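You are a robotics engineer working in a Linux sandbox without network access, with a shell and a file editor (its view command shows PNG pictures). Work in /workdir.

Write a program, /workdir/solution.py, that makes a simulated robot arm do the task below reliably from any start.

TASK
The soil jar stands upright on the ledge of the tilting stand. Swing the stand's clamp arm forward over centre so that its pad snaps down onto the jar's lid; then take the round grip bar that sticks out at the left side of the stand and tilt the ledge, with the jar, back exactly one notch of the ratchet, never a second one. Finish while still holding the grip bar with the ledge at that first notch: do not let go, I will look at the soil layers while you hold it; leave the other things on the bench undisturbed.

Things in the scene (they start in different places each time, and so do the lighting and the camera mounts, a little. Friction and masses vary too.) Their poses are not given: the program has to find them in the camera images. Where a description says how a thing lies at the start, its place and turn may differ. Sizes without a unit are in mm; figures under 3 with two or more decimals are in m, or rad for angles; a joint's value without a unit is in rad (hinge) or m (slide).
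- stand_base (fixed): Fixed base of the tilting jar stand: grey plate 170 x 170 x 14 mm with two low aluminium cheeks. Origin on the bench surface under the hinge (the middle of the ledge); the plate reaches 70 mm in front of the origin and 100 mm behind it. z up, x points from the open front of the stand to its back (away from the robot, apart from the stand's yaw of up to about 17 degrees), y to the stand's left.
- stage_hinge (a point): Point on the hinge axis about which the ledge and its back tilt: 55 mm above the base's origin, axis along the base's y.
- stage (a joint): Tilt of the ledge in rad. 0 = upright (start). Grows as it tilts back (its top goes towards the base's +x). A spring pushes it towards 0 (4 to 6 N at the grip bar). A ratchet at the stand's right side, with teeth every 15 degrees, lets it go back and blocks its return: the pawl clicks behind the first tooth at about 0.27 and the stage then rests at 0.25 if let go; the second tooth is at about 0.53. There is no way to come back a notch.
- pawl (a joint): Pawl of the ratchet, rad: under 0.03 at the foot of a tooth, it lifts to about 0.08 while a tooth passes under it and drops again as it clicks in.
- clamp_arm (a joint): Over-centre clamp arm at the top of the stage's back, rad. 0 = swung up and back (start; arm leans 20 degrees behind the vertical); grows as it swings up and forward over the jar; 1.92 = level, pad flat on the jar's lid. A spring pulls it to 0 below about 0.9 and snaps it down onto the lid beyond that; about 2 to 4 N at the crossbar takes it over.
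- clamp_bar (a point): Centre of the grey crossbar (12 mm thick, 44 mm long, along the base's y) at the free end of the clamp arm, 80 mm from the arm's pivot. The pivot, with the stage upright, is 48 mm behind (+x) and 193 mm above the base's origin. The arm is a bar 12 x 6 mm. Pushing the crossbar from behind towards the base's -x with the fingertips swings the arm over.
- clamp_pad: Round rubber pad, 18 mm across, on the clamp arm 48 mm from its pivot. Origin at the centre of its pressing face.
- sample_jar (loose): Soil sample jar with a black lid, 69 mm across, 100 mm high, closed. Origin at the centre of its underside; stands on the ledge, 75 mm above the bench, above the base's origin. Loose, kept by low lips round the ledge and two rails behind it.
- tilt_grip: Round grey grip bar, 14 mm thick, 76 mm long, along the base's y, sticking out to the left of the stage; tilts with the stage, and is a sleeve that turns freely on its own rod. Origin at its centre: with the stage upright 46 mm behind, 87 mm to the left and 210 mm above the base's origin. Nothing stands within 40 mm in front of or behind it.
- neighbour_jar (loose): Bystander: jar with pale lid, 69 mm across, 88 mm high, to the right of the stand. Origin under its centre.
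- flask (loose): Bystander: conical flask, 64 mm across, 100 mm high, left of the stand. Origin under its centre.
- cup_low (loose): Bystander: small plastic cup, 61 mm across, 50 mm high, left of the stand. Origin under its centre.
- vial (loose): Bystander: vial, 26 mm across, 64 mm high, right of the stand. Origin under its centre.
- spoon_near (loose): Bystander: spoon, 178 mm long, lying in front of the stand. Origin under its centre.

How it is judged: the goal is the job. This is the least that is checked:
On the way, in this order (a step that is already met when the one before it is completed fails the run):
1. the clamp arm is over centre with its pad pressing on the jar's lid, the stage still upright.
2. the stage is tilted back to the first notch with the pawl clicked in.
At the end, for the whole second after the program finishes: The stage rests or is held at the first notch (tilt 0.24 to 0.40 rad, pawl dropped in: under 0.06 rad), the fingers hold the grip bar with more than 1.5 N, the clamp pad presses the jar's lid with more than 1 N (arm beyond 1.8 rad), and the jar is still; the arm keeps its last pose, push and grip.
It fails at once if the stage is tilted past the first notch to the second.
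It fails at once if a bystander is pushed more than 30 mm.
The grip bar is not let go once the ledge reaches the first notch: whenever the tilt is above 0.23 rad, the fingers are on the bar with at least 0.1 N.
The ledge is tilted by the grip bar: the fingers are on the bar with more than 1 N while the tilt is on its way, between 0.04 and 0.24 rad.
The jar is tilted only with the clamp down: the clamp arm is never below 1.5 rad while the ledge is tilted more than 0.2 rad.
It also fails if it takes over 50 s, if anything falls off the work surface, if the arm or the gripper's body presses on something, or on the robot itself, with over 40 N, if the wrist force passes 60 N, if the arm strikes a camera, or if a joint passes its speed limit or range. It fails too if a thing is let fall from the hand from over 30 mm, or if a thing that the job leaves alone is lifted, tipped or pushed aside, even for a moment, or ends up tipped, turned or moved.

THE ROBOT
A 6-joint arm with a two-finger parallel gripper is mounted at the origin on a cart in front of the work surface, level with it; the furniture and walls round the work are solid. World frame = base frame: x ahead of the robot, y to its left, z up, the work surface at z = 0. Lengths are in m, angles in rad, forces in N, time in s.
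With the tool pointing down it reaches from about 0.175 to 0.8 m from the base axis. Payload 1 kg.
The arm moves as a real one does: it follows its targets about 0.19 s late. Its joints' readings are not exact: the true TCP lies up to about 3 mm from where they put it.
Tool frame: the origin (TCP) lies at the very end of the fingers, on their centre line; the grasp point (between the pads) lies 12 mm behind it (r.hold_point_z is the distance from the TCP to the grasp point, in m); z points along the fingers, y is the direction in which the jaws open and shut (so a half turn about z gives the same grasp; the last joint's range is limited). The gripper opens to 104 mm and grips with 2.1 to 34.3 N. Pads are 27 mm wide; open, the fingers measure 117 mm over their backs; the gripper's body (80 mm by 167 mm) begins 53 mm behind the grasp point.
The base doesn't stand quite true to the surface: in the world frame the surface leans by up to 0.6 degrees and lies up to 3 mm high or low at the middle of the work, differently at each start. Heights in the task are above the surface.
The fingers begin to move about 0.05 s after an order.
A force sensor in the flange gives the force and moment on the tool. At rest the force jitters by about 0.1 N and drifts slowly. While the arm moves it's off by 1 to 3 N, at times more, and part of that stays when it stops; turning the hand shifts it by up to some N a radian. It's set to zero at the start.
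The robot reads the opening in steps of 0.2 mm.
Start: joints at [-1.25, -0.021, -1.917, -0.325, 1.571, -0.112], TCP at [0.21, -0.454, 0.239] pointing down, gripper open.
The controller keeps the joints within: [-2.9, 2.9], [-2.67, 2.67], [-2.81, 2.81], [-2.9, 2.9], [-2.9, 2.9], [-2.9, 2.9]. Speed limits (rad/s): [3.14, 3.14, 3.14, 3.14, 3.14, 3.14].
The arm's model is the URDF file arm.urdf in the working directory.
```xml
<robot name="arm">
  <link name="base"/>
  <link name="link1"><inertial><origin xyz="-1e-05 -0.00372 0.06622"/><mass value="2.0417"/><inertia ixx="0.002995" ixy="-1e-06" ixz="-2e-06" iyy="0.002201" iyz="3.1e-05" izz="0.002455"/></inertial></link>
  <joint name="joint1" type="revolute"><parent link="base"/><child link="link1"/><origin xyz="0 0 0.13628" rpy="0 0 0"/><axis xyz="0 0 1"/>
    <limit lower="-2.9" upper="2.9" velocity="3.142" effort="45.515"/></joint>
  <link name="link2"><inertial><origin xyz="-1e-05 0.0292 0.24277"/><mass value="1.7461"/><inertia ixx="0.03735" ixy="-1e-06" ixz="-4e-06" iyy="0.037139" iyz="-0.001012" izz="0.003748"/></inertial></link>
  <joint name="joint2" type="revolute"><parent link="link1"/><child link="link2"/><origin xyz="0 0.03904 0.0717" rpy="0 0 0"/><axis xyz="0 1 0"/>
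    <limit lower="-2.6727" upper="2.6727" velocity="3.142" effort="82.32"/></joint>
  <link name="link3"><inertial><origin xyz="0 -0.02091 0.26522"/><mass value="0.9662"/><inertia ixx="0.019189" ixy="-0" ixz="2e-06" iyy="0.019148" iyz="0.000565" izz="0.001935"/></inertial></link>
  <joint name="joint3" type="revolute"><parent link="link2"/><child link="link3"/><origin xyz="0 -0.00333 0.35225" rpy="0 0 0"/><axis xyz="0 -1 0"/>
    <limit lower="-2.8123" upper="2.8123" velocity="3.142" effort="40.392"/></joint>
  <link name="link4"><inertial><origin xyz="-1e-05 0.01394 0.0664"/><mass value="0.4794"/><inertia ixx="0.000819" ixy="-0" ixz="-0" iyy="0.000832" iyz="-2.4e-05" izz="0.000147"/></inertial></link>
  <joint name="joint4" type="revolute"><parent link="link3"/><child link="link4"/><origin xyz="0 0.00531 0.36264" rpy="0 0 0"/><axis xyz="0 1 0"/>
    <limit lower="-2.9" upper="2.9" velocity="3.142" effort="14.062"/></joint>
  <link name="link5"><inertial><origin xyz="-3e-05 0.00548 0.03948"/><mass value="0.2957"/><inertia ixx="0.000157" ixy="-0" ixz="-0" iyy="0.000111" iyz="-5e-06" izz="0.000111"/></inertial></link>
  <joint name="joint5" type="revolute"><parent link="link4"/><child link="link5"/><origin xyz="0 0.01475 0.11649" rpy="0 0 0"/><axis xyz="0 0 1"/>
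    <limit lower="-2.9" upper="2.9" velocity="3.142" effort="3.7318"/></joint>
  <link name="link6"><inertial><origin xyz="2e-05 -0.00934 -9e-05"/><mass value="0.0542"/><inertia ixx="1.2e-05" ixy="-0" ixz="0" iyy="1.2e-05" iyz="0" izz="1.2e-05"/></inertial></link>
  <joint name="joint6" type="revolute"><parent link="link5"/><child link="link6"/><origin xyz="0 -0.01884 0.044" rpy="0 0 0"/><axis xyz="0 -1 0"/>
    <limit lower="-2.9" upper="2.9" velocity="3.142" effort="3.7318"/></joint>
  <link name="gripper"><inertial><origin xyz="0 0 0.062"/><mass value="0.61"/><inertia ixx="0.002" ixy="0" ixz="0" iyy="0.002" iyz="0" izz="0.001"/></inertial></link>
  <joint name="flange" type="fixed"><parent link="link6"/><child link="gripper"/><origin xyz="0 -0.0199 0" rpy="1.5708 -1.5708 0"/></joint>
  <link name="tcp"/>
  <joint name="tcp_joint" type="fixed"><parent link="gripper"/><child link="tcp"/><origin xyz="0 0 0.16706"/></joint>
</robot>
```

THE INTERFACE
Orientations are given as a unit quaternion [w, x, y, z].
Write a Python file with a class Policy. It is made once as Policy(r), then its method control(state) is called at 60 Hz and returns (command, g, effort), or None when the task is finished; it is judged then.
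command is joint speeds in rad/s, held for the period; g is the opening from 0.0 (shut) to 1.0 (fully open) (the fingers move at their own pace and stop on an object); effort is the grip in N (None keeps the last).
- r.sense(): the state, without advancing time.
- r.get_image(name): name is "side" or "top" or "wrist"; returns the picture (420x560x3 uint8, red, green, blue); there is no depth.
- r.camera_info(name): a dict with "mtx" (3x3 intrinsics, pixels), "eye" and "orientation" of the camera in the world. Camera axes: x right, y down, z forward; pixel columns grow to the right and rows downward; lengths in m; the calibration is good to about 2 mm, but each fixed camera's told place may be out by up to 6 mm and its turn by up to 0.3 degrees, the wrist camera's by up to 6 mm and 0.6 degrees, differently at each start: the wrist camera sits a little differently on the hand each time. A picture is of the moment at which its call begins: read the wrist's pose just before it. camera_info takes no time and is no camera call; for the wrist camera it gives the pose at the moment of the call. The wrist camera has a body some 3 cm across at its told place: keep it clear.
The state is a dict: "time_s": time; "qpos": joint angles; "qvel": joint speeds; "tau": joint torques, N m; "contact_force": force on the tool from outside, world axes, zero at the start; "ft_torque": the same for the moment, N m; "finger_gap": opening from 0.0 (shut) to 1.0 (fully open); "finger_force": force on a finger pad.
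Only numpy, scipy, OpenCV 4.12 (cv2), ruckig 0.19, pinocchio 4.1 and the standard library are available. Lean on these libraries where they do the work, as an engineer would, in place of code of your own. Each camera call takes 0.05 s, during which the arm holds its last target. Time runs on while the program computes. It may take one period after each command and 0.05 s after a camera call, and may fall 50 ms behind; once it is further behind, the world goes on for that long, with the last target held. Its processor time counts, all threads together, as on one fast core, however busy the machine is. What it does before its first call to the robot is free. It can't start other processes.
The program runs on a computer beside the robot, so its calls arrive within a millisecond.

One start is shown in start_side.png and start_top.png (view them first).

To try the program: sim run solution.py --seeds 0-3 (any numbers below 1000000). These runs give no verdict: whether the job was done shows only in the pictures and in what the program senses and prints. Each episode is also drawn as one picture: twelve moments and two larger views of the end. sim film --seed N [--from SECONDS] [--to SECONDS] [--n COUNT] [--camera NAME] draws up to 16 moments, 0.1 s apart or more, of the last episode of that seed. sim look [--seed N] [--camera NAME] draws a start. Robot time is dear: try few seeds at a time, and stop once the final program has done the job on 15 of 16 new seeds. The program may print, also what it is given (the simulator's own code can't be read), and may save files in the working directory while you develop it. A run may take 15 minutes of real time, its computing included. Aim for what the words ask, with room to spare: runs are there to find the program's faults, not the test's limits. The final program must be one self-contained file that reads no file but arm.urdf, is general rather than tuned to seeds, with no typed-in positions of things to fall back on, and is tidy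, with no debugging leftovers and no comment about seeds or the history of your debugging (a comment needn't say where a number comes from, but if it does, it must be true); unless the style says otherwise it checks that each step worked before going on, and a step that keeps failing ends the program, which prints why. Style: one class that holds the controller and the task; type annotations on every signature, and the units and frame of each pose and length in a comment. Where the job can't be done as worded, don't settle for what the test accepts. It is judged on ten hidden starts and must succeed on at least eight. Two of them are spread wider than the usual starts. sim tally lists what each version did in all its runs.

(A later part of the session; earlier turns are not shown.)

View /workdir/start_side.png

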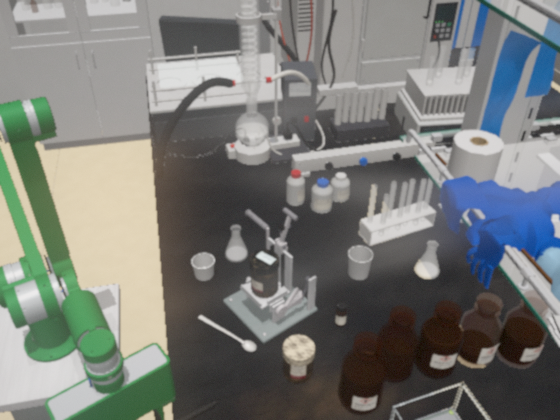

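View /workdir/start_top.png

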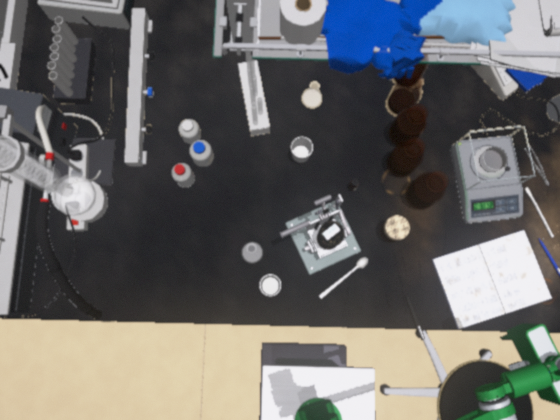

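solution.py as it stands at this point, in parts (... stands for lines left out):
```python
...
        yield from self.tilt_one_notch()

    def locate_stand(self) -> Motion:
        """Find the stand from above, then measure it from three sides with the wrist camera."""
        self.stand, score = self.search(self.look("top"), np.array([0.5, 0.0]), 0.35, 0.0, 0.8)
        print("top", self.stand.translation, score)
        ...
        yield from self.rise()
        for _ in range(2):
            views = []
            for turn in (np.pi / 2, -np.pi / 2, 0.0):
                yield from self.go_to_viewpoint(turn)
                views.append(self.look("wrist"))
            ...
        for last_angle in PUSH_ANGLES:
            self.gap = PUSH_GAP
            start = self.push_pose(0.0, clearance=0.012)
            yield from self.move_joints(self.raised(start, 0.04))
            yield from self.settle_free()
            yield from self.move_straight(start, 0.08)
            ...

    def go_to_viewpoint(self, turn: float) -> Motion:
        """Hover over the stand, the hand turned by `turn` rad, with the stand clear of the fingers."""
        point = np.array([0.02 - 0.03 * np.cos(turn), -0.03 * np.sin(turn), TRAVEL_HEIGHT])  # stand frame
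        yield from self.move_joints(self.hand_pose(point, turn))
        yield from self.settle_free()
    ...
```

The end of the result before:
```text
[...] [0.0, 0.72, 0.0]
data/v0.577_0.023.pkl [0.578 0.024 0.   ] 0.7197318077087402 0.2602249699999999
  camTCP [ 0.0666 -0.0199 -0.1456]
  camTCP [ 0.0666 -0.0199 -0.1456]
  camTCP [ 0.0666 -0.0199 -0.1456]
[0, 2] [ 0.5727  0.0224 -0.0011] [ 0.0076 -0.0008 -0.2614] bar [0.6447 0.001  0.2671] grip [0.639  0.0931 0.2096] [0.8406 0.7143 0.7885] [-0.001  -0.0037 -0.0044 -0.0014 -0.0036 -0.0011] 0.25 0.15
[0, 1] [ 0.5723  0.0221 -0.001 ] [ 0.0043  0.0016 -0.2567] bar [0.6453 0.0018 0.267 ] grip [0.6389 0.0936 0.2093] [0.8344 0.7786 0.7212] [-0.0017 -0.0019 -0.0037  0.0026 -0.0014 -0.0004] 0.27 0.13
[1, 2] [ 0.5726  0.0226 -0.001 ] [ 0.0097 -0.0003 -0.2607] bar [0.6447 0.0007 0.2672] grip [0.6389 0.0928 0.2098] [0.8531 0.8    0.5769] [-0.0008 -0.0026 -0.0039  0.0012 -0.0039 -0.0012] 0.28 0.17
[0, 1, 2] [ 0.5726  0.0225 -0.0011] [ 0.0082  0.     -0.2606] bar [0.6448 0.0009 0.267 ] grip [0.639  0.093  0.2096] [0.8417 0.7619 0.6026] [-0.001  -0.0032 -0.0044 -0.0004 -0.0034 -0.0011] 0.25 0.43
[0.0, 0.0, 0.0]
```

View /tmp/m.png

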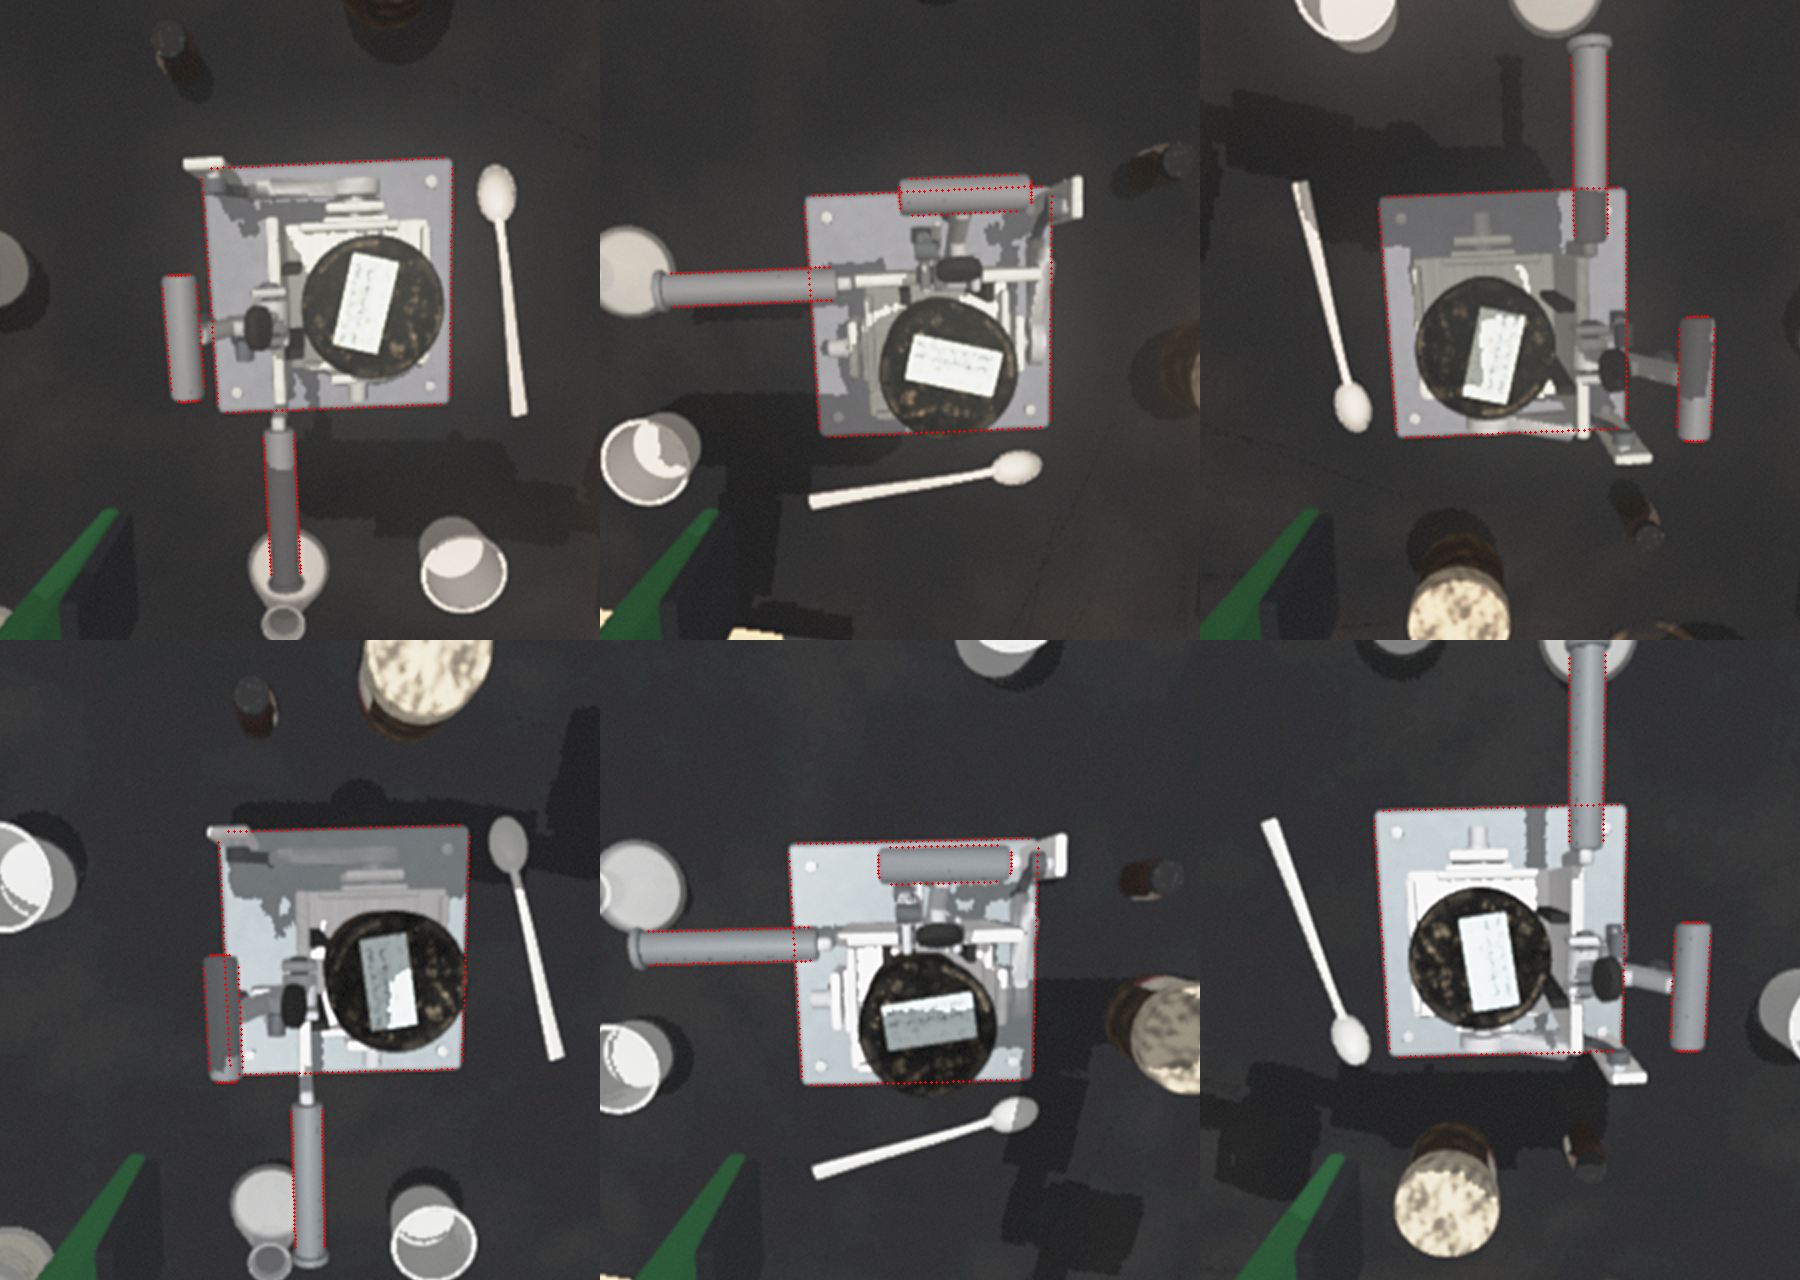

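```bash
cd /workdir; python3 - <<'E'
s=open('solution.py').read()
s=s.replace("for turn in (np.pi / 2, -np.pi / 2, 0.0):","for turn in (np.pi / 2, -np.pi / 2):").replace("from three sides","from two opposite sides")
s=s.replace("np.array([0.02 - 0.03 * np.cos(turn), -0.03 * np.sin(turn), TRAVEL_HEIGHT])","np.array([-0.005, -0.025 * np.sin(turn), TRAVEL_HEIGHT])")
s=s.replace("""            yield from self.move_joints(self.raised(start, 0.04))""","""            yield from self.move_joints(self.raised(start, 0.06))""")
open('solution.py','w').write(s)
E
cat > dev/wrap.txt <<'E'


import pickle as _pk
_Base = Policy
class _R:
    def __init__(s, r): s.r = r; s.shots = []
    def camera_info(s, n): s.ci = s.r.camera_info(n); return s.ci
    def get_image(s, n):
        im = s.r.get_image(n); s.shots.append((n, s.ci, im, None)); return im
class Policy(_Base):
    def __init__(s, r):
        super().__init__(_R(r)); s.log = []
    def control(s, st):
        out = super().control(st)
        g = s.task.gi_yieldfrom
        s.log.append((st, s.target.copy(), s.force_zero.copy(), g.__name__ if g else '', s.gap))
        if out is None:
            s.robot.camera_info('wrist'); s.robot.get_image('wrist'); s.robot.camera_info('side'); s.robot.get_image('side')
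            t = s.stand.translation
            _pk.dump(dict(shots=s.robot.shots, log=s.log, stand=s.stand.homogeneous, mount=s.mount.homogeneous), open(f'data/r{t[0]:.3f}_{t[1]:.3f}.pkl', 'wb'))
        return out
E
cat solution.py dev/wrap.txt > dev/rec.py; sim run dev/rec.py --seeds 0
```

```text
seed 0: ran (34.14 s, 0.33 s of it while the program computed)
  peaks (forces smoothed over 0.04 s; joint_speed as a share of its limit): {'wrist_N': 10.81, 'joint_speed': 0.64}
  printed:
    top [0.548 0.066 0.   ] 0.6485759019851685
    fit [5.41232036e-01 6.67913927e-02 3.78149282e-04] [ 0.00512362 -0.00139075  0.23021554] 0.6857142857142857
    clamp 1.8800000000000001
    grip 0.013714285714285714 14.999307096004486 [-2.22053265 -0.8182605   1.57959119]
    peak 0.33505175000865994 3.3426949495169627 [-3.99784165 -1.0606728  -0.02981874]
    back 0.29 0.2901477463006037 2.2892299385083845 [-3.70584018 -1.12991464 -1.74262141]
    back 0.27999999999999997 0.28010687427215175 2.349591370409113 [-4.23191178 -1.75162704 -2.72597542]
    back 0.26999999999999996 0.2700865229341961 2.098333916868841 [-4.32838951 -1.21457701 -3.24169622]
    back 0.25999999999999995 0.2600897340939583 2.216435766740305 [-4.44006288 -1.42757521 -3.37215474]
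    back 0.24999999999999994 0.2507873747208649 -0.1565513701372806 [-2.56875312 -0.77386964 -4.79478907]
    back 0.23999999999999994 0.2432106383062944 -10.336191023867997 [  5.94998509   1.3393171  -10.0343704 ]
    end 0.2718451231455714 2.9933851438894825 [-5.25702349 -1.22759877 -2.98607112]
seed 0 drawn, picture: /workdir/pics/film_5_0.png
1 run
```

View /workdir/pics/film_5_0.png

```bash
cd /workdir; cat > dev/trace.py <<'E'
import sys,pickle,numpy as np,cv2,pinocchio as pin
sys.path.insert(0,'.');import solution as S
np.set_printoptions(precision=1,suppress=True,linewidth=200)
d=pickle.load(open(sys.argv[1],'rb'));p=S.Policy(None);p.stand=pin.SE3(d['stand'])
t0,t1,k=float(sys.argv[2]),float(sys.argv[3]),int(sys.argv[4])
for st,q,z,n,g in d['log'][::k]:
    if t0<=st['time_s']<=t1:
        p.state=st;p.force_zero=z
        print(f"{st['time_s']:.2f} {n:14s}",p.stand.actInv(p.tcp_pose(st['qpos']).translation)*1e3,p.stand.actInv(p.tcp_pose(q).translation)*1e3,p.stand.rotation.T@p.force(),f"gap {st['finger_gap']*104:.1f} ff {st['finger_force']:.1f} tilt {p.stage_tilt():.3f} load {p.spring_load():.1f}")
W=[cv2.resize(s[2],None,fx=1.5,fy=1.5) for s in d['shots'][-3:]];cv2.imwrite('/tmp/m.png',np.vstack([np.hstack(W[:2]),np.hstack([W[2],W[2]*0])])[...,::-1])
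E
python3 dev/trace.py data/r0.541_0.067.pkl 7 40 9
```

View /tmp/m.png

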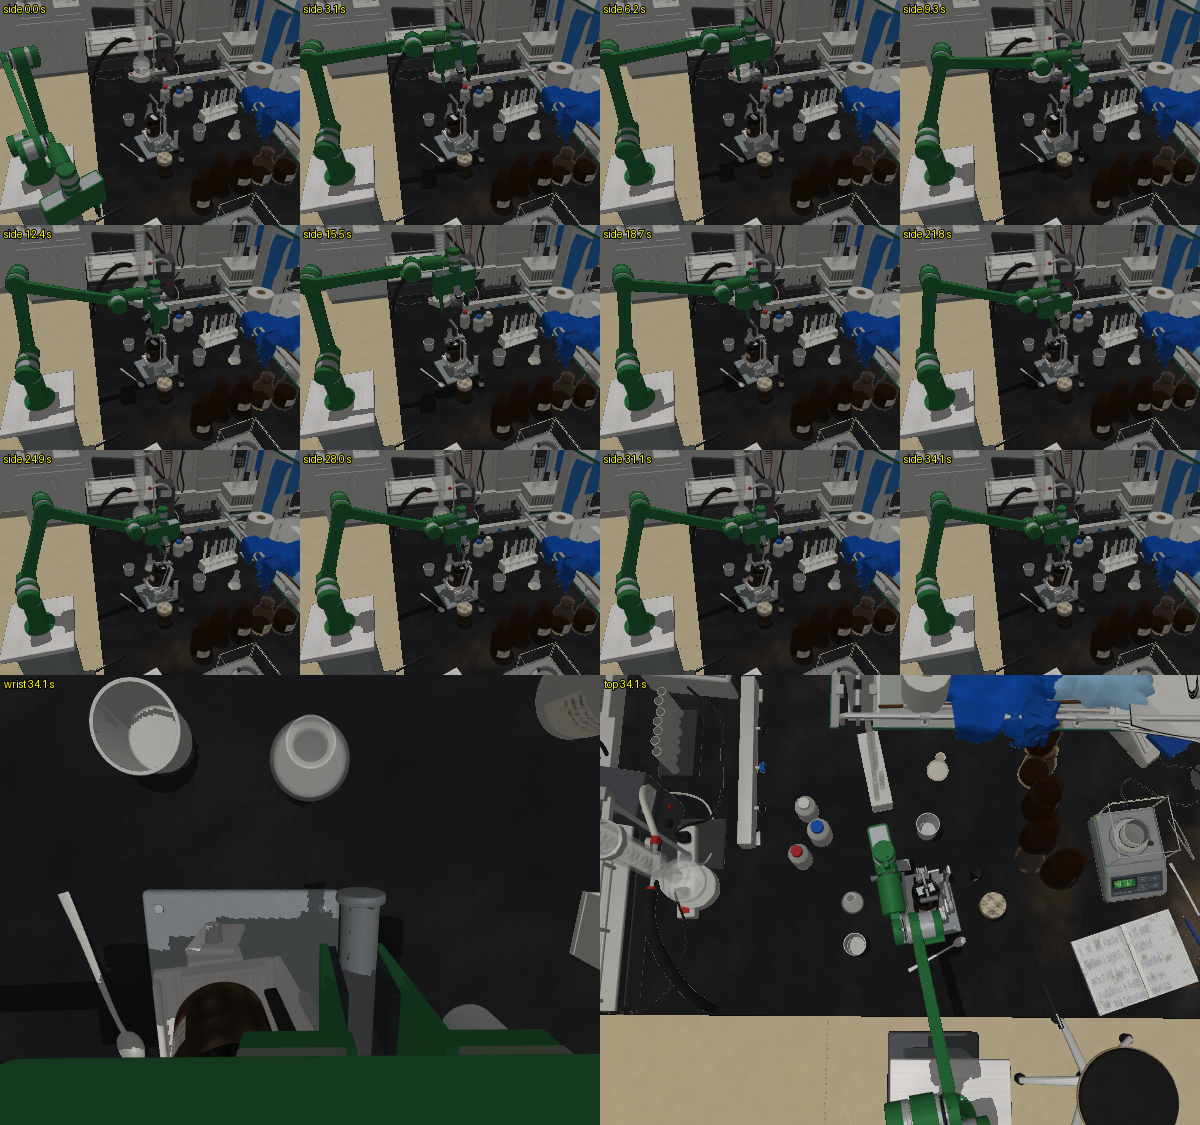

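```text
7.08 close_clamp    [ 31.3  19.6 365.1] [ 57.1  12.5 351.5] [-4.5  2.3  1.6] gap 25.0 ff 0.0 tilt -0.193 load 4.7
7.22 close_clamp    [ 50.1  15.3 354.5] [ 76.3   7.9 339.1] [-7.1  2.8  0.6] gap 25.0 ff 0.0 tilt -0.131 load 7.1
7.38 close_clamp    [ 69.2  10.8 342.6] [ 93.8   3.6 326.5] [-9.1  1.8  0.6] gap 25.0 ff 0.0 tilt -0.064 load 9.0
7.53 close_clamp    [ 86.6   6.6 330.2] [104.2   1.  318.4] [-12.    1.    0.3] gap 25.0 ff 0.0 tilt 0.000 load 11.6
7.67 close_clamp    [ 98.5   3.6 320.9] [106.9   0.3 316.2] [-14.7  -0.6   0.3] gap 25.0 ff 0.0 tilt 0.047 load 14.0
7.83 close_clamp    [103.7   2.3 316.9] [106.9   0.3 316.2] [-14.2  -1.3   0.3] gap 25.0 ff 0.0 tilt 0.069 load 13.4
7.97 close_clamp    [105.7   2.1 316.3] [106.9   0.3 316.2] [-15.1  -1.8   0.5] gap 25.0 ff 0.0 tilt 0.076 load 14.2
8.12 close_clamp    [106.4   1.4 316.3] [106.9   0.3 316.2] [-14.7  -1.5   0.7] gap 25.0 ff 0.0 tilt 0.078 load 14.0
8.28 close_clamp    [106.7   0.9 316.2] [106.9   0.3 316.2] [-14.3  -1.6   0.4] gap 25.0 ff 0.0 tilt 0.079 load 13.5
8.43 close_clamp    [106.8   0.6 316.1] [106.7   0.7 315.9] [ 0.3 -0.3 -0.6] gap 25.0 ff 0.0 tilt 0.079 load -0.4
8.57 close_clamp    [107.    0.5 316.2] [106.7   0.7 312.2] [ 0.1 -0.4 -0.7] gap 25.0 ff 0.0 tilt 0.080 load -0.4
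8.72 close_clamp    [107.6   0.3 314.5] [106.8   0.6 303.3] [ 0.9 -0.4  0.1] gap 25.0 ff 0.0 tilt 0.084 load -0.8
8.88 close_clamp    [107.2   0.3 306. ] [106.8   0.4 291.5] [ 0.2 -0.5 -1.1] gap 25.0 ff 0.0 tilt 0.093 load -0.6
9.03 close_clamp    [107.1   0.2 294.7] [106.8   0.3 279.5] [ 0.3 -0.7  0.4] gap 25.0 ff 0.0 tilt 0.108 load -0.1
9.18 close_clamp    [107.    0.1 282.8] [106.8   0.1 267.8] [ 0.4 -0.5 -0.1] gap 25.0 ff 0.0 tilt 0.125 load -0.4
9.32 close_clamp    [107.   -0.  271.2] [106.9   0.  259.4] [ 0.9 -0.2 -0.3] gap 25.0 ff 0.0 tilt 0.143 load -1.0
9.47 close_clamp    [106.9  -0.2 262.2] [106.9   0.  256.3] [ 0.7 -0.7 -0.1] gap 25.0 ff 0.0 tilt 0.158 load -0.6
9.62 close_clamp    [106.9  -0.3 257.9] [106.8   0.  256.2] [ 1.  -0.4  0.1] gap 25.0 ff 0.0 tilt 0.166 load -0.9
9.78 close_clamp    [106.9  -0.2 256.6] [105.2   0.  256.2] [ 0.3 -0.6 -0. ] gap 25.0 ff 0.0 tilt 0.168 load -0.2
9.93 close_clamp    [105.5  -0.3 254.4] [100.9   0.  256.2] [ 1.  -0.4 -0.6] gap 25.0 ff 0.0 tilt 0.167 load -1.2
10.07 close_clamp    [102.1  -0.3 254.9] [ 96.5   0.  256.2] [ 0.7  0.1 -0.5] gap 25.0 ff 0.0 tilt 0.153 load -0.8
10.22 close_clamp    [ 98.1  -0.3 255.7] [ 94.9   0.  256.2] [ 0.5  0.2 -0.5] gap 25.0 ff 0.0 tilt 0.137 load -0.7
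10.38 close_clamp    [ 95.9  -0.3 256. ] [ 94.8   0.  256.2] [ 1.  -0.6 -0.6] gap 25.0 ff 0.0 tilt 0.127 load -1.2
10.53 close_clamp    [ 95.   -0.2 256.1] [ 93.1   0.  256.8] [ 1.  -0.4 -0.8] gap 25.0 ff 0.0 tilt 0.124 load -1.2
10.68 close_clamp    [ 93.5  -0.3 256.6] [ 87.9   0.  258.4] [ 3.3 -0.9 -1.5] gap 25.0 ff 1.1 tilt 0.117 load -3.7
10.82 close_clamp    [ 89.4  -0.3 258.2] [ 80.   0. 260.] [ 3.4 -1.3 -1.4] gap 25.0 ff 1.3 tilt 0.099 load -3.7
10.97 close_clamp    [ 82.6  -0.2 260.4] [ 71.6   0.  260.9] [ 3.8 -1.1 -0.4] gap 25.0 ff 1.4 tilt 0.068 load -3.8
11.12 close_clamp    [ 74.7  -0.2 262.1] [ 63.2   0.  260.9] [ 3.2 -0.7  0.9] gap 25.0 ff 1.4 tilt 0.035 load -2.7
11.28 close_clamp    [ 66.3  -0.2 262.5] [ 54.9   0.  260. ] [ 2.5 -0.1  2. ] gap 25.0 ff 1.1 tilt -0.000 load -1.8
11.43 close_clamp    [ 57.3  -0.2 260.2] [ 46.7   0.  258.2] [ 2.6 -1.2  0. ] gap 25.0 ff 0.8 tilt -0.035 load -2.6
11.57 close_clamp    [ 48.8  -0.2 258.1] [ 38.7   0.  255.6] [ 2.2 -0.3  0.8] gap 25.0 ff 0.6 tilt -0.069 load -2.0
11.72 close_clamp    [ 40.7  -0.3 255.6] [ 31.    0.  252.2] [ 1.9 -0.9  1. ] gap 25.0 ff 0.4 tilt -0.103 load -1.6
11.88 close_clamp    [ 33.   -0.3 252.4] [ 23.8   0.  248. ] [ 0.8 -0.9 -0.4] gap 25.0 ff 0.2 tilt -0.135 load -0.8
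12.03 close_clamp    [ 25.6  -0.3 248.4] [ 17.   0. 243.] [ 0.8 -1.  -0.8] gap 25.0 ff 0.1 tilt -0.167 load -0.9
12.18 close_clamp    [ 18.8  -0.4 243.8] [ 11.2   0.  237.9] [ 1.  -0.7 -0.9] gap 25.0 ff 0.0 tilt -0.197 load -1.1
12.32 close_clamp    [ 13.1  -0.3 239.1] [  8.1   0.  234.6] [ 0.7  0.2 -0.4] gap 25.0 ff 0.0 tilt -0.223 load -0.8
12.47 close_clamp    [  9.4  -0.3 235.7] [  7.4   0.  233.7] [0.5 0.1 0. ] gap 25.0 ff 0.0 tilt -0.241 load -0.5
12.62 close_clamp    [  7.9  -0.3 234.2] [  7.3   0.  233.7] [ 1.  -0.3 -0.3] gap 25.0 ff 0.0 tilt -0.248 load -1.0
12.78 close_clamp    [  7.6  -0.3 233.9] [  7.3   0.  233.7] [ 0.8 -0.2 -0.5] gap 25.0 ff 0.0 tilt -0.250 load -0.8
12.93 close_clamp    [  7.5  -0.2 233.8] [  7.3   0.  233.7] [ 1.  -0.2 -0.5] gap 25.0 ff 0.0 tilt -0.250 load -1.0
13.07 close_clamp    [  7.5  -0.3 233.8] [  7.3   0.  234. ] [ 1.2 -0.4 -0.8] gap 25.0 ff 0.0 tilt -0.250 load -1.2
13.22 close_clamp    [  7.3  -0.2 234. ] [  7.4   0.  242. ] [ 0.8 -0.7 -0.3] gap 47.2 ff 0.0 tilt -0.251 load -0.9
13.38 close_clamp    [  6.4   0.  239.4] [  7.4   0.2 266.3] [ 0.8  0.2 -1.9] gap 49.9 ff 0.0 tilt -0.257 load -0.9
13.53 close_clamp    [  7.1  -0.  260.2] [  7.4   0.4 302.5] [ 0.2  0.4 -1.9] gap 49.9 ff 0.0 tilt -0.256 load -0.2
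13.68 close_clamp    [  7.9  -0.  292.2] [  7.5   0.5 339.5] [ 1.1 -0.1 -0.8] gap 49.9 ff 0.0 tilt -0.257 load -1.1
13.82 close_clamp    [  8.3   0.1 327.9] [  7.5   0.7 367.4] [-0.9 -0.5 -1.2] gap 50.1 ff 0.0 tilt -0.260 load 0.8
13.97 close_clamp    [  8.3   0.2 357.5] [  7.6   0.7 378.8] [-0.9  0.   1.5] gap 50.1 ff 0.0 tilt -0.262 load 0.9
14.12 close_clamp    [  7.8   0.4 373.5] [  7.5   0.7 379.6] [ 0.5 -0.1 -0.8] gap 50.1 ff 0.0 tilt -0.265 load -0.5
14.28 close_clamp    [  7.3   0.6 378.6] [  7.3   0.1 379.6] [ 0.5 -0.6 -1. ] gap 72.2 ff 0.0 tilt -0.267 load -0.5
14.43 close_clamp    [  7.1  -0.  379.5] [  6.   -2.6 379.7] [ 0.1 -0.6 -1.5] gap 101.7 ff 0.0 tilt -0.268 load -0.2
14.57 close_clamp    [  6.6  -2.3 379.5] [  3.9  -7.  379.8] [-0.3 -1.9 -0.7] gap 103.8 ff 0.0 tilt -0.269 load 0.3
14.72 close_clamp    [  5.3  -6.3 380.6] [  1.6 -11.8 379.8] [-1.4 -4.6 -0.5] gap 104.0 ff 0.0 tilt -0.273 load 1.4
14.88 close_clamp    [  3.2 -10.9 380.7] [ -0.7 -16.6 379.9] [-1.4 -7.4 -1.9] gap 104.0 ff 0.0 tilt -0.279 load 1.4
15.03 close_clamp    [  0.8 -15.6 380.7] [ -3.  -21.1 380. ] [-1.4 -9.8 -1.4] gap 104.0 ff 0.0 tilt -0.286 load 1.4
15.18 close_clamp    [ -1.4 -20.  380.8] [ -4.5 -24.  380. ] [  0.8 -10.9  -0.3] gap 104.0 ff 0.0 tilt -0.293 load -0.8
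15.32 close_clamp    [ -3.1 -23.3 380.8] [ -5. -25. 380.] [  1.3 -12.8  -1.5] gap 104.0 ff 0.0 tilt -0.298 load -1.3
15.47 close_clamp    [ -3.9 -24.9 380.8] [ -5. -25. 380.] [  2.7 -13.9  -0.9] gap 104.0 ff 0.0 tilt -0.300 load -2.7
15.62 close_clamp    [ -4.4 -25.2 380.6] [ -5. -25. 380.] [  3.8 -13.9  -0.7] gap 104.0 ff 0.0 tilt -0.301 load -3.8
15.78 close_clamp    [ -4.7 -25.2 380.2] [ -5. -25. 380.] [  3.3 -13.9  -1. ] gap 104.0 ff 0.0 tilt -0.302 load -3.3
15.93 close_clamp    [ -4.9 -25.2 380.1] [ -5. -25. 380.] [  3.3 -14.   -1. ] gap 104.0 ff 0.0 tilt -0.303 load -3.3
16.12 take_grip_bar  [ -4.9 -25.2 380. ] [ -4.9 -25.2 380. ] [ 0.2 -0.2 -0.4] gap 102.9 ff 0.0 tilt -0.303 load -0.2
16.27 take_grip_bar  [ -4.9 -25.2 380. ] [ -4.9 -25.2 380. ] [-0.1 -0.1  0.1] gap 68.2 ff 0.0 tilt -0.303 load 0.1
16.43 take_grip_bar  [ -4.9 -25.2 380. ] [ -4.8 -25.  379.8] [-0.   0.1  0.1] gap 50.9 ff 0.0 tilt -0.303 load 0.0
16.57 take_grip_bar  [ -4.8 -25.3 379.7] [ -2.7 -20.3 374.1] [-0.3 -0.1 -0. ] gap 50.1 ff 0.0 tilt -0.303 load 0.3
16.73 take_grip_bar  [ -3.7 -24.6 376.1] [  3.1  -7.5 358.6] [-0.7 -1.2  0.4] gap 50.1 ff 0.0 tilt -0.300 load 0.7
16.88 take_grip_bar  [  1.6 -12.4 362.8] [ 11.3  10.5 336.8] [-0.3 -1.5  0.9] gap 50.1 ff 0.0 tilt -0.284 load 0.3
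17.02 take_grip_bar  [  9.2   5.  343. ] [ 19.6  28.8 314.6] [-1.  -0.6  1.6] gap 50.1 ff 0.0 tilt -0.258 load 1.1
17.18 take_grip_bar  [ 17.4  23.2 321.3] [ 27.9  47.2 292.4] [-0.7 -0.5  0.9] gap 49.9 ff 0.0 tilt -0.227 load 0.8
17.32 take_grip_bar  [ 25.7  42.5 299.3] [ 36.2  65.5 270.3] [-1.4 -0.2 -0.1] gap 49.9 ff 0.0 tilt -0.190 load 1.4
17.48 take_grip_bar  [ 33.8  61.6 277.3] [ 42.8  80.  252.7] [ 0.7  0.1 -1.1] gap 49.9 ff 0.0 tilt -0.148 load -0.8
17.62 take_grip_bar  [ 40.3  76.7 258.9] [ 45.8  86.6 244.8] [-0.1  0.4 -1. ] gap 49.9 ff 0.0 tilt -0.107 load -0.1
17.77 take_grip_bar  [ 44.2  84.7 248.5] [ 46.1  87.3 244. ] [-0.6 -0.1 -0.2] gap 49.9 ff 0.0 tilt -0.081 load 0.5
17.93 take_grip_bar  [ 45.7  86.7 245.3] [ 46.1  87.3 244. ] [-0.5 -0.3  0.2] gap 49.9 ff 0.0 tilt -0.071 load 0.5
18.07 take_grip_bar  [ 46.   87.  244.5] [ 46.1  87.3 244. ] [-0.3 -0.6  0.6] gap 49.9 ff 0.0 tilt -0.068 load 0.4
18.23 take_grip_bar  [ 46.1  87.1 244.2] [ 46.1  87.3 244. ] [-0.6 -1.1  0.4] gap 49.9 ff 0.0 tilt -0.068 load 0.7
18.38 take_grip_bar  [ 46.1  87.1 244.1] [ 46.1  87.1 244.1] [0. 0. 0.] gap 49.9 ff 0.0 tilt -0.067 load 0.0
18.52 take_grip_bar  [ 46.1  87.2 244. ] [ 46.1  87.1 242.9] [ 0.  -0.4  0.1] gap 49.9 ff 0.0 tilt -0.067 load -0.0
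18.68 take_grip_bar  [ 46.1  87.2 242.8] [ 46.1  87.1 236.9] [ 0.3 -0.1 -0. ] gap 49.9 ff 0.0 tilt -0.066 load -0.3
18.82 take_grip_bar  [ 46.2  87.2 237.9] [ 46.1  87.1 226.1] [ 0.3  0.8 -0. ] gap 49.9 ff 0.0 tilt -0.060 load -0.3
18.98 take_grip_bar  [ 46.1  87.2 228.5] [ 46.   87.1 214.1] [-0.5 -0.2 -0.6] gap 49.9 ff 0.0 tilt -0.050 load 0.3
19.12 take_grip_bar  [ 46.   87.2 217.1] [ 46.   87.  202.8] [-0.5 -0.6  0.4] gap 49.9 ff 0.0 tilt -0.036 load 0.6
19.27 take_grip_bar  [ 45.9  87.1 206. ] [ 46.   87.  195.9] [-0.6  0.1 -0.4] gap 49.9 ff 0.0 tilt -0.020 load 0.5
19.43 take_grip_bar  [ 45.9  87.1 198.3] [ 46.  87. 194.] [ 0.2  0.2 -0.5] gap 49.9 ff 0.0 tilt -0.008 load -0.4
19.57 take_grip_bar  [ 46.   87.1 195. ] [ 46.  87. 194.] [ 0.6  0.1 -0.1] gap 49.9 ff 0.0 tilt -0.002 load -0.6
19.73 take_grip_bar  [ 46.   87.1 194.3] [ 46.  87. 194.] [0.3 0.2 0.2] gap 49.9 ff 0.0 tilt -0.000 load -0.2
19.88 take_grip_bar  [ 46.   87.1 194.1] [ 46.  87. 194.] [-0.   0.1  0.1] gap 49.9 ff 0.0 tilt -0.000 load 0.0
20.02 take_grip_bar  [ 46.   87.1 194. ] [ 46.  87. 194.] [0.2 0.3 0.3] gap 49.9 ff 0.0 tilt 0.000 load -0.1
20.18 take_grip_bar  [ 46.   87.1 193.9] [ 46.   87.1 193.9] [ 0.4 -0.1  0.3] gap 46.7 ff 0.0 tilt -0.000 load -0.3
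20.32 take_grip_bar  [ 45.8  87.1 193.7] [ 46.   87.1 193.9] [-1.1 -0.   1.8] gap 13.7 ff 15.0 tilt -0.001 load 1.5
20.48 take_grip_bar  [ 45.8  87.1 193.7] [ 46.   87.1 193.9] [-2.4 -0.2  1.7] gap 13.7 ff 15.0 tilt -0.001 load 2.8
20.62 take_grip_bar  [ 45.8  87.1 193.7] [ 46.   87.1 193.9] [-2.5  0.1  1.5] gap 13.7 ff 15.0 tilt -0.001 load 2.8
20.77 take_grip_bar  [ 45.8  87.1 193.7] [ 46.   87.1 193.9] [-2.7 -0.3  1.4] gap 13.7 ff 15.0 tilt -0.001 load 3.0
20.93 take_grip_bar  [ 45.8  87.1 193.7] [ 46.   87.1 193.9] [-2.5 -0.   1.5] gap 13.7 ff 15.0 tilt -0.001 load 2.8
21.07 take_grip_bar  [ 45.8  87.1 193.7] [ 46.   87.1 193.9] [-2.3 -0.1  1.3] gap 13.7 ff 15.0 tilt -0.001 load 2.6
21.23 tilt_one_notch [ 45.8  87.1 193.7] [ 46.3  87.  193.9] [-2.2 -0.5  1.3] gap 13.7 ff 15.0 tilt -0.001 load 2.5
21.38 tilt_one_notch [ 45.9  87.1 193.7] [ 47.8  87.  193.4] [-2.6 -0.3  2.7] gap 13.7 ff 15.0 tilt -0.000 load 3.2
21.52 tilt_one_notch [ 47.1  87.1 193.3] [ 50.8  87.  192.5] [-2.6  0.5  2.4] gap 13.7 ff 15.0 tilt 0.008 load 3.2
21.68 tilt_one_notch [ 49.8  87.1 192.5] [ 54.3  87.  191.3] [-2.9  0.2  1.9] gap 13.7 ff 15.0 tilt 0.025 load 3.4
21.82 tilt_one_notch [ 53.1  87.1 191.3] [ 57.7  87.  190. ] [-2.1  0.   2. ] gap 13.7 ff 15.0 tilt 0.047 load 2.7
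21.98 tilt_one_notch [ 56.5  87.1 190.1] [ 61.1  87.  188.7] [-3.2  0.2  2.4] gap 13.7 ff 15.0 tilt 0.069 load 3.8
22.12 tilt_one_notch [ 59.9  87.1 188.8] [ 64.4  87.  187.3] [-3.2 -0.2  2. ] gap 13.7 ff 15.0 tilt 0.092 load 3.7
22.27 tilt_one_notch [ 63.3  87.1 187.4] [ 67.7  87.  185.8] [-3.4  0.2  1.7] gap 13.7 ff 15.0 tilt 0.114 load 3.8
22.43 tilt_one_notch [ 66.6  87.  185.9] [ 71.   87.  184.3] [-2.6  0.4  1.9] gap 13.7 ff 15.0 tilt 0.137 load 3.2
22.57 tilt_one_notch [ 69.9  87.  184.4] [ 74.3  87.  182.6] [-3.4  0.5  1.8] gap 13.7 ff 15.0 tilt 0.160 load 3.9
22.73 tilt_one_notch [ 73.2  87.  182.8] [ 77.5  87.  180.9] [-3.5 -0.2  1.3] gap 13.7 ff 15.0 tilt 0.182 load 3.7
22.88 tilt_one_notch [ 76.4  87.  181.1] [ 80.7  87.  179.1] [-3.   0.9  1.3] gap 13.7 ff 15.0 tilt 0.205 load 3.2
23.02 tilt_one_notch [ 79.6  87.  179.4] [ 83.8  87.  177.3] [-3.6  0.3  1.2] gap 13.7 ff 15.0 tilt 0.227 load 3.7
23.18 tilt_one_notch [ 82.7  87.  177.5] [ 86.9  87.  175.4] [-3.8  0.5  0.7] gap 13.7 ff 15.0 tilt 0.250 load 3.6
23.32 tilt_one_notch [ 85.8  87.  175.6] [ 89.9  87.  173.4] [-3.6  0.4  0.9] gap 13.7 ff 15.0 tilt 0.272 load 3.5
23.48 tilt_one_notch [ 88.8  87.  173.7] [ 92.6  87.  171.5] [-3.5 -0.3  0.8] gap 13.7 ff 15.0 tilt 0.295 load 3.4
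23.62 tilt_one_notch [ 91.6  87.  171.9] [ 94.1  87.  170.5] [-3.2 -0.3  0.6] gap 13.7 ff 15.0 tilt 0.315 load 3.0
23.77 tilt_one_notch [ 93.3  87.  170.6] [ 94.4  87.  170.3] [-3.5  0.2  1. ] gap 13.7 ff 15.0 tilt 0.328 load 3.5
23.93 tilt_one_notch [ 94.   87.  170.1] [ 94.4  87.  170.3] [-3.6 -0.3  0.3] gap 13.7 ff 15.0 tilt 0.333 load 3.1
24.07 tilt_one_notch [ 94.2  87.  170. ] [ 94.4  87.  170.3] [-3.5  0.2 -0.1] gap 13.7 ff 15.0 tilt 0.335 load 2.8
24.23 tilt_one_notch [ 94.2  87.  170. ] [ 94.4  87.  170.3] [-3.6  0.1  0.6] gap 13.7 ff 15.0 tilt 0.335 load 3.3
24.38 tilt_one_notch [ 94.2  87.  170. ] [ 94.4  87.  170.3] [-4.1 -0.  -0.1] gap 13.7 ff 15.0 tilt 0.335 load 3.2
24.52 tilt_one_notch [ 94.2  87.  170. ] [ 94.   87.  170.6] [-4.  -0.1  0. ] gap 13.7 ff 15.0 tilt 0.335 load 3.2
24.68 tilt_one_notch [ 94.2  87.  170. ] [ 92.9  87.  171.3] [-3.5 -0.3  0.1] gap 13.7 ff 15.0 tilt 0.335 load 2.9
24.82 tilt_one_notch [ 93.7  87.  170.4] [ 91.3  87.  172.4] [-4.1  0.  -1.4] gap 13.7 ff 15.0 tilt 0.331 load 2.6
24.98 tilt_one_notch [ 92.   87.  171.5] [ 89.8  87.  173.5] [-3.8 -0.4 -1.2] gap 13.7 ff 15.0 tilt 0.318 load 2.4
25.12 tilt_one_notch [ 90.3  87.  172.8] [ 88.7  87.  174.2] [-3.9 -0.3 -1.4] gap 13.7 ff 15.0 tilt 0.305 load 2.5
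25.27 tilt_one_notch [ 89.   87.  173.6] [ 88.4  87.  174.4] [-4.  -0.2 -1.3] gap 13.7 ff 15.0 tilt 0.296 load 2.6
25.43 tilt_one_notch [ 88.5  87.  174. ] [ 88.4  87.  174.4] [-4.  -0.2 -2.1] gap 13.7 ff 15.0 tilt 0.292 load 2.2
25.57 tilt_one_notch [ 88.3  87.  174.1] [ 88.4  87.  174.4] [-3.9 -0.3 -1.6] gap 13.7 ff 15.0 tilt 0.290 load 2.4
25.73 tilt_one_notch [ 88.3  87.  174.1] [ 88.4  87.  174.4] [-4.1 -0.5 -1.5] gap 13.7 ff 15.0 tilt 0.290 load 2.6
25.88 tilt_one_notch [ 88.2  87.  174.1] [ 88.3  87.  174.4] [-4.  -0.  -1.5] gap 13.7 ff 15.0 tilt 0.290 load 2.5
26.02 tilt_one_notch [ 88.2  87.  174.2] [ 87.8  87.  174.8] [-4.3 -0.2 -1.8] gap 13.7 ff 15.0 tilt 0.289 load 2.6
26.18 tilt_one_notch [ 87.7  87.  174.5] [ 87.2  87.  175.2] [-4.1 -0.3 -2.3] gap 13.7 ff 15.0 tilt 0.286 load 2.2
26.32 tilt_one_notch [ 87.2  87.  174.8] [ 87.   87.  175.3] [-4.5 -0.5 -2.2] gap 13.7 ff 15.0 tilt 0.282 load 2.6
26.48 tilt_one_notch [ 87.   87.  174.9] [ 87.   87.  175.3] [-4.6 -0.7 -2.4] gap 13.7 ff 15.0 tilt 0.281 load 2.6
26.62 tilt_one_notch [ 86.9  87.  175. ] [ 87.   87.  175.3] [-4.2 -1.  -2.3] gap 13.7 ff 15.0 tilt 0.280 load 2.3
26.77 tilt_one_notch [ 86.9  87.  175. ] [ 87.   87.  175.3] [-4.5 -0.3 -2.7] gap 13.7 ff 15.0 tilt 0.280 load 2.3
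26.93 tilt_one_notch [ 86.9  87.  175. ] [ 86.8  87.  175.4] [-4.8 -0.3 -2.6] gap 13.7 ff 15.0 tilt 0.280 load 2.6
27.07 tilt_one_notch [ 86.7  87.  175.1] [ 86.2  87.  175.8] [-4.6 -0.5 -2.8] gap 13.7 ff 15.0 tilt 0.279 load 2.3
27.23 tilt_one_notch [ 86.2  87.  175.5] [ 85.7  87.  176.1] [-4.7 -0.3 -2.8] gap 13.7 ff 15.0 tilt 0.275 load 2.5
27.38 tilt_one_notch [ 85.8  87.  175.8] [ 85.7  87.  176.1] [-4.6 -0.4 -3. ] gap 13.7 ff 15.0 tilt 0.272 load 2.3
27.52 tilt_one_notch [ 85.6  87.  175.8] [ 85.7  87.  176.1] [-4.4 -0.4 -3.1] gap 13.7 ff 15.0 tilt 0.270 load 2.1
27.68 tilt_one_notch [ 85.6  87.  175.9] [ 85.7  87.  176.1] [-4.5 -0.3 -3.2] gap 13.7 ff 15.0 tilt 0.270 load 2.1
27.82 tilt_one_notch [ 85.5  87.  175.9] [ 85.7  87.  176.1] [-4.8 -0.5 -3.2] gap 13.7 ff 15.0 tilt 0.270 load 2.4
27.98 tilt_one_notch [ 85.5  87.  175.9] [ 85.3  87.  176.4] [-5.  -0.2 -3.5] gap 13.7 ff 15.0 tilt 0.270 load 2.3
28.12 tilt_one_notch [ 85.2  87.  176.1] [ 84.6  87.  176.8] [-4.3 -0.2 -3.6] gap 13.7 ff 15.0 tilt 0.268 load 1.7
28.27 tilt_one_notch [ 84.7  87.  176.4] [ 84.3  87.  177. ] [-4.9 -0.5 -3.6] gap 13.7 ff 15.0 tilt 0.264 load 2.3
28.43 tilt_one_notch [ 84.3  87.  176.7] [ 84.3  87.  177. ] [-4.9 -0.5 -3.3] gap 13.7 ff 15.0 tilt 0.261 load 2.4
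28.57 tilt_one_notch [ 84.2  87.  176.7] [ 84.3  87.  177. ] [-4.  -0.6 -3.2] gap 13.7 ff 15.0 tilt 0.260 load 1.7
28.73 tilt_one_notch [ 84.2  87.  176.7] [ 84.3  87.  177. ] [-4.8 -0.4 -3.4] gap 13.7 ff 15.0 tilt 0.260 load 2.4
28.88 tilt_one_notch [ 84.2  87.  176.7] [ 84.2  87.  177. ] [-4.7 -0.5 -3.7] gap 13.7 ff 15.0 tilt 0.260 load 2.0
29.02 tilt_one_notch [ 84.1  87.  176.8] [ 83.7  87.  177.4] [-4.6 -0.1 -3.4] gap 13.7 ff 15.0 tilt 0.259 load 2.1
29.18 tilt_one_notch [ 83.6  87.  177.1] [ 83.   87.  177.7] [-4.6 -0.7 -3.5] gap 13.7 ff 15.0 tilt 0.256 load 2.2
29.32 tilt_one_notch [ 83.1  87.  177.4] [ 82.9  87.  177.8] [-4.4 -0.9 -3.4] gap 13.7 ff 15.0 tilt 0.252 load 2.0
29.48 tilt_one_notch [ 83.   87.  177.5] [ 82.9  87.  177.8] [-3.2 -0.5 -4.5] gap 13.7 ff 15.0 tilt 0.251 load 0.4
29.62 tilt_one_notch [ 82.9  87.  177.5] [ 82.9  87.  177.8] [-2.9 -0.3 -4.9] gap 13.7 ff 15.0 tilt 0.251 load -0.0
29.77 tilt_one_notch [ 82.9  87.  177.5] [ 82.9  87.  177.8] [-2.9 -0.2 -4.9] gap 13.7 ff 15.0 tilt 0.251 load -0.0
29.93 tilt_one_notch [ 82.9  87.  177.6] [ 82.7  87.  177.9] [-2.4 -0.4 -5.4] gap 13.7 ff 15.0 tilt 0.251 load -0.7
30.07 tilt_one_notch [ 82.7  86.9 177.6] [ 82.   87.  178.3] [-1.2 -0.4 -5.9] gap 13.7 ff 15.0 tilt 0.249 load -2.0
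30.23 tilt_one_notch [ 82.4  86.9 177.9] [ 81.6  87.  178.6] [ 1.5 -0.3 -7.6] gap 13.7 ff 15.0 tilt 0.247 load -5.2
30.38 tilt_one_notch [ 82.1  86.9 178. ] [ 81.5  87.  178.6] [ 3.9  0.3 -9. ] gap 13.7 ff 15.0 tilt 0.245 load -7.9
30.52 tilt_one_notch [ 81.9  86.9 178.2] [ 81.5  87.  178.6] [ 5.4 -0.1 -9.8] gap 13.7 ff 15.0 tilt 0.244 load -9.7
30.68 tilt_one_notch [ 81.9  86.9 178.2] [ 81.5  87.  178.6] [  6.1  -0.2 -10.3] gap 13.7 ff 15.0 tilt 0.243 load -10.4
30.82 tilt_one_notch [ 81.9  86.9 178.2] [ 81.5  87.  178.6] [  6.2  -0.3 -10.2] gap 13.7 ff 15.0 tilt 0.243 load -10.5
30.98 tilt_one_notch [ 81.9  86.9 178.2] [ 82.   87.  178.4] [  5.7  -0.3 -10.1] gap 13.7 ff 15.0 tilt 0.243 load -10.0
31.12 tilt_one_notch [ 81.9  86.8 178.2] [ 83.1  87.  177.7] [ 6.  -0.2 -9.9] gap 13.7 ff 15.0 tilt 0.243 load -10.2
31.27 tilt_one_notch [ 82.   86.9 178.1] [ 84.8  87.  176.7] [ 5.3  0.1 -9.6] gap 13.7 ff 15.0 tilt 0.244 load -9.5
31.43 tilt_one_notch [ 82.9  86.9 177.5] [ 86.2  87.  175.8] [-3.3 -0.6 -4.6] gap 13.7 ff 15.0 tilt 0.251 load 0.5
31.57 tilt_one_notch [ 84.4  86.9 176.6] [ 86.9  87.  175.3] [-5.9 -0.7 -3. ] gap 13.7 ff 15.0 tilt 0.262 load 3.4
31.73 tilt_one_notch [ 85.3  87.  176. ] [ 87.   87.  175.3] [-5.7 -0.4 -3.1] gap 13.7 ff 15.0 tilt 0.268 load 3.2
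31.88 tilt_one_notch [ 85.7  86.9 175.8] [ 87.   87.  175.3] [-5.5 -0.3 -2.7] gap 13.7 ff 15.0 tilt 0.271 load 3.2
32.02 tilt_one_notch [ 85.8  86.9 175.7] [ 87.   87.  175.3] [-5.7 -0.2 -2.9] gap 13.7 ff 15.0 tilt 0.272 load 3.2
32.17 tilt_one_notch [ 85.8  86.9 175.7] [ 87.   87.  175.3] [-5.7 -0.3 -3. ] gap 13.7 ff 15.0 tilt 0.272 load 3.3
32.33 tilt_one_notch [ 85.8  86.9 175.7] [ 87.   87.  175.3] [-5.7 -0.3 -2.8] gap 13.7 ff 15.0 tilt 0.272 load 3.3
32.48 tilt_one_notch [ 85.8  86.9 175.7] [ 87.   87.  175.3] [-5.6 -0.4 -2.7] gap 13.7 ff 15.0 tilt 0.272 load 3.3
32.62 tilt_one_notch [ 85.8  86.9 175.7] [ 87.   87.  175.3] [-5.7 -0.1 -3.2] gap 13.7 ff 15.0 tilt 0.272 load 3.2
```

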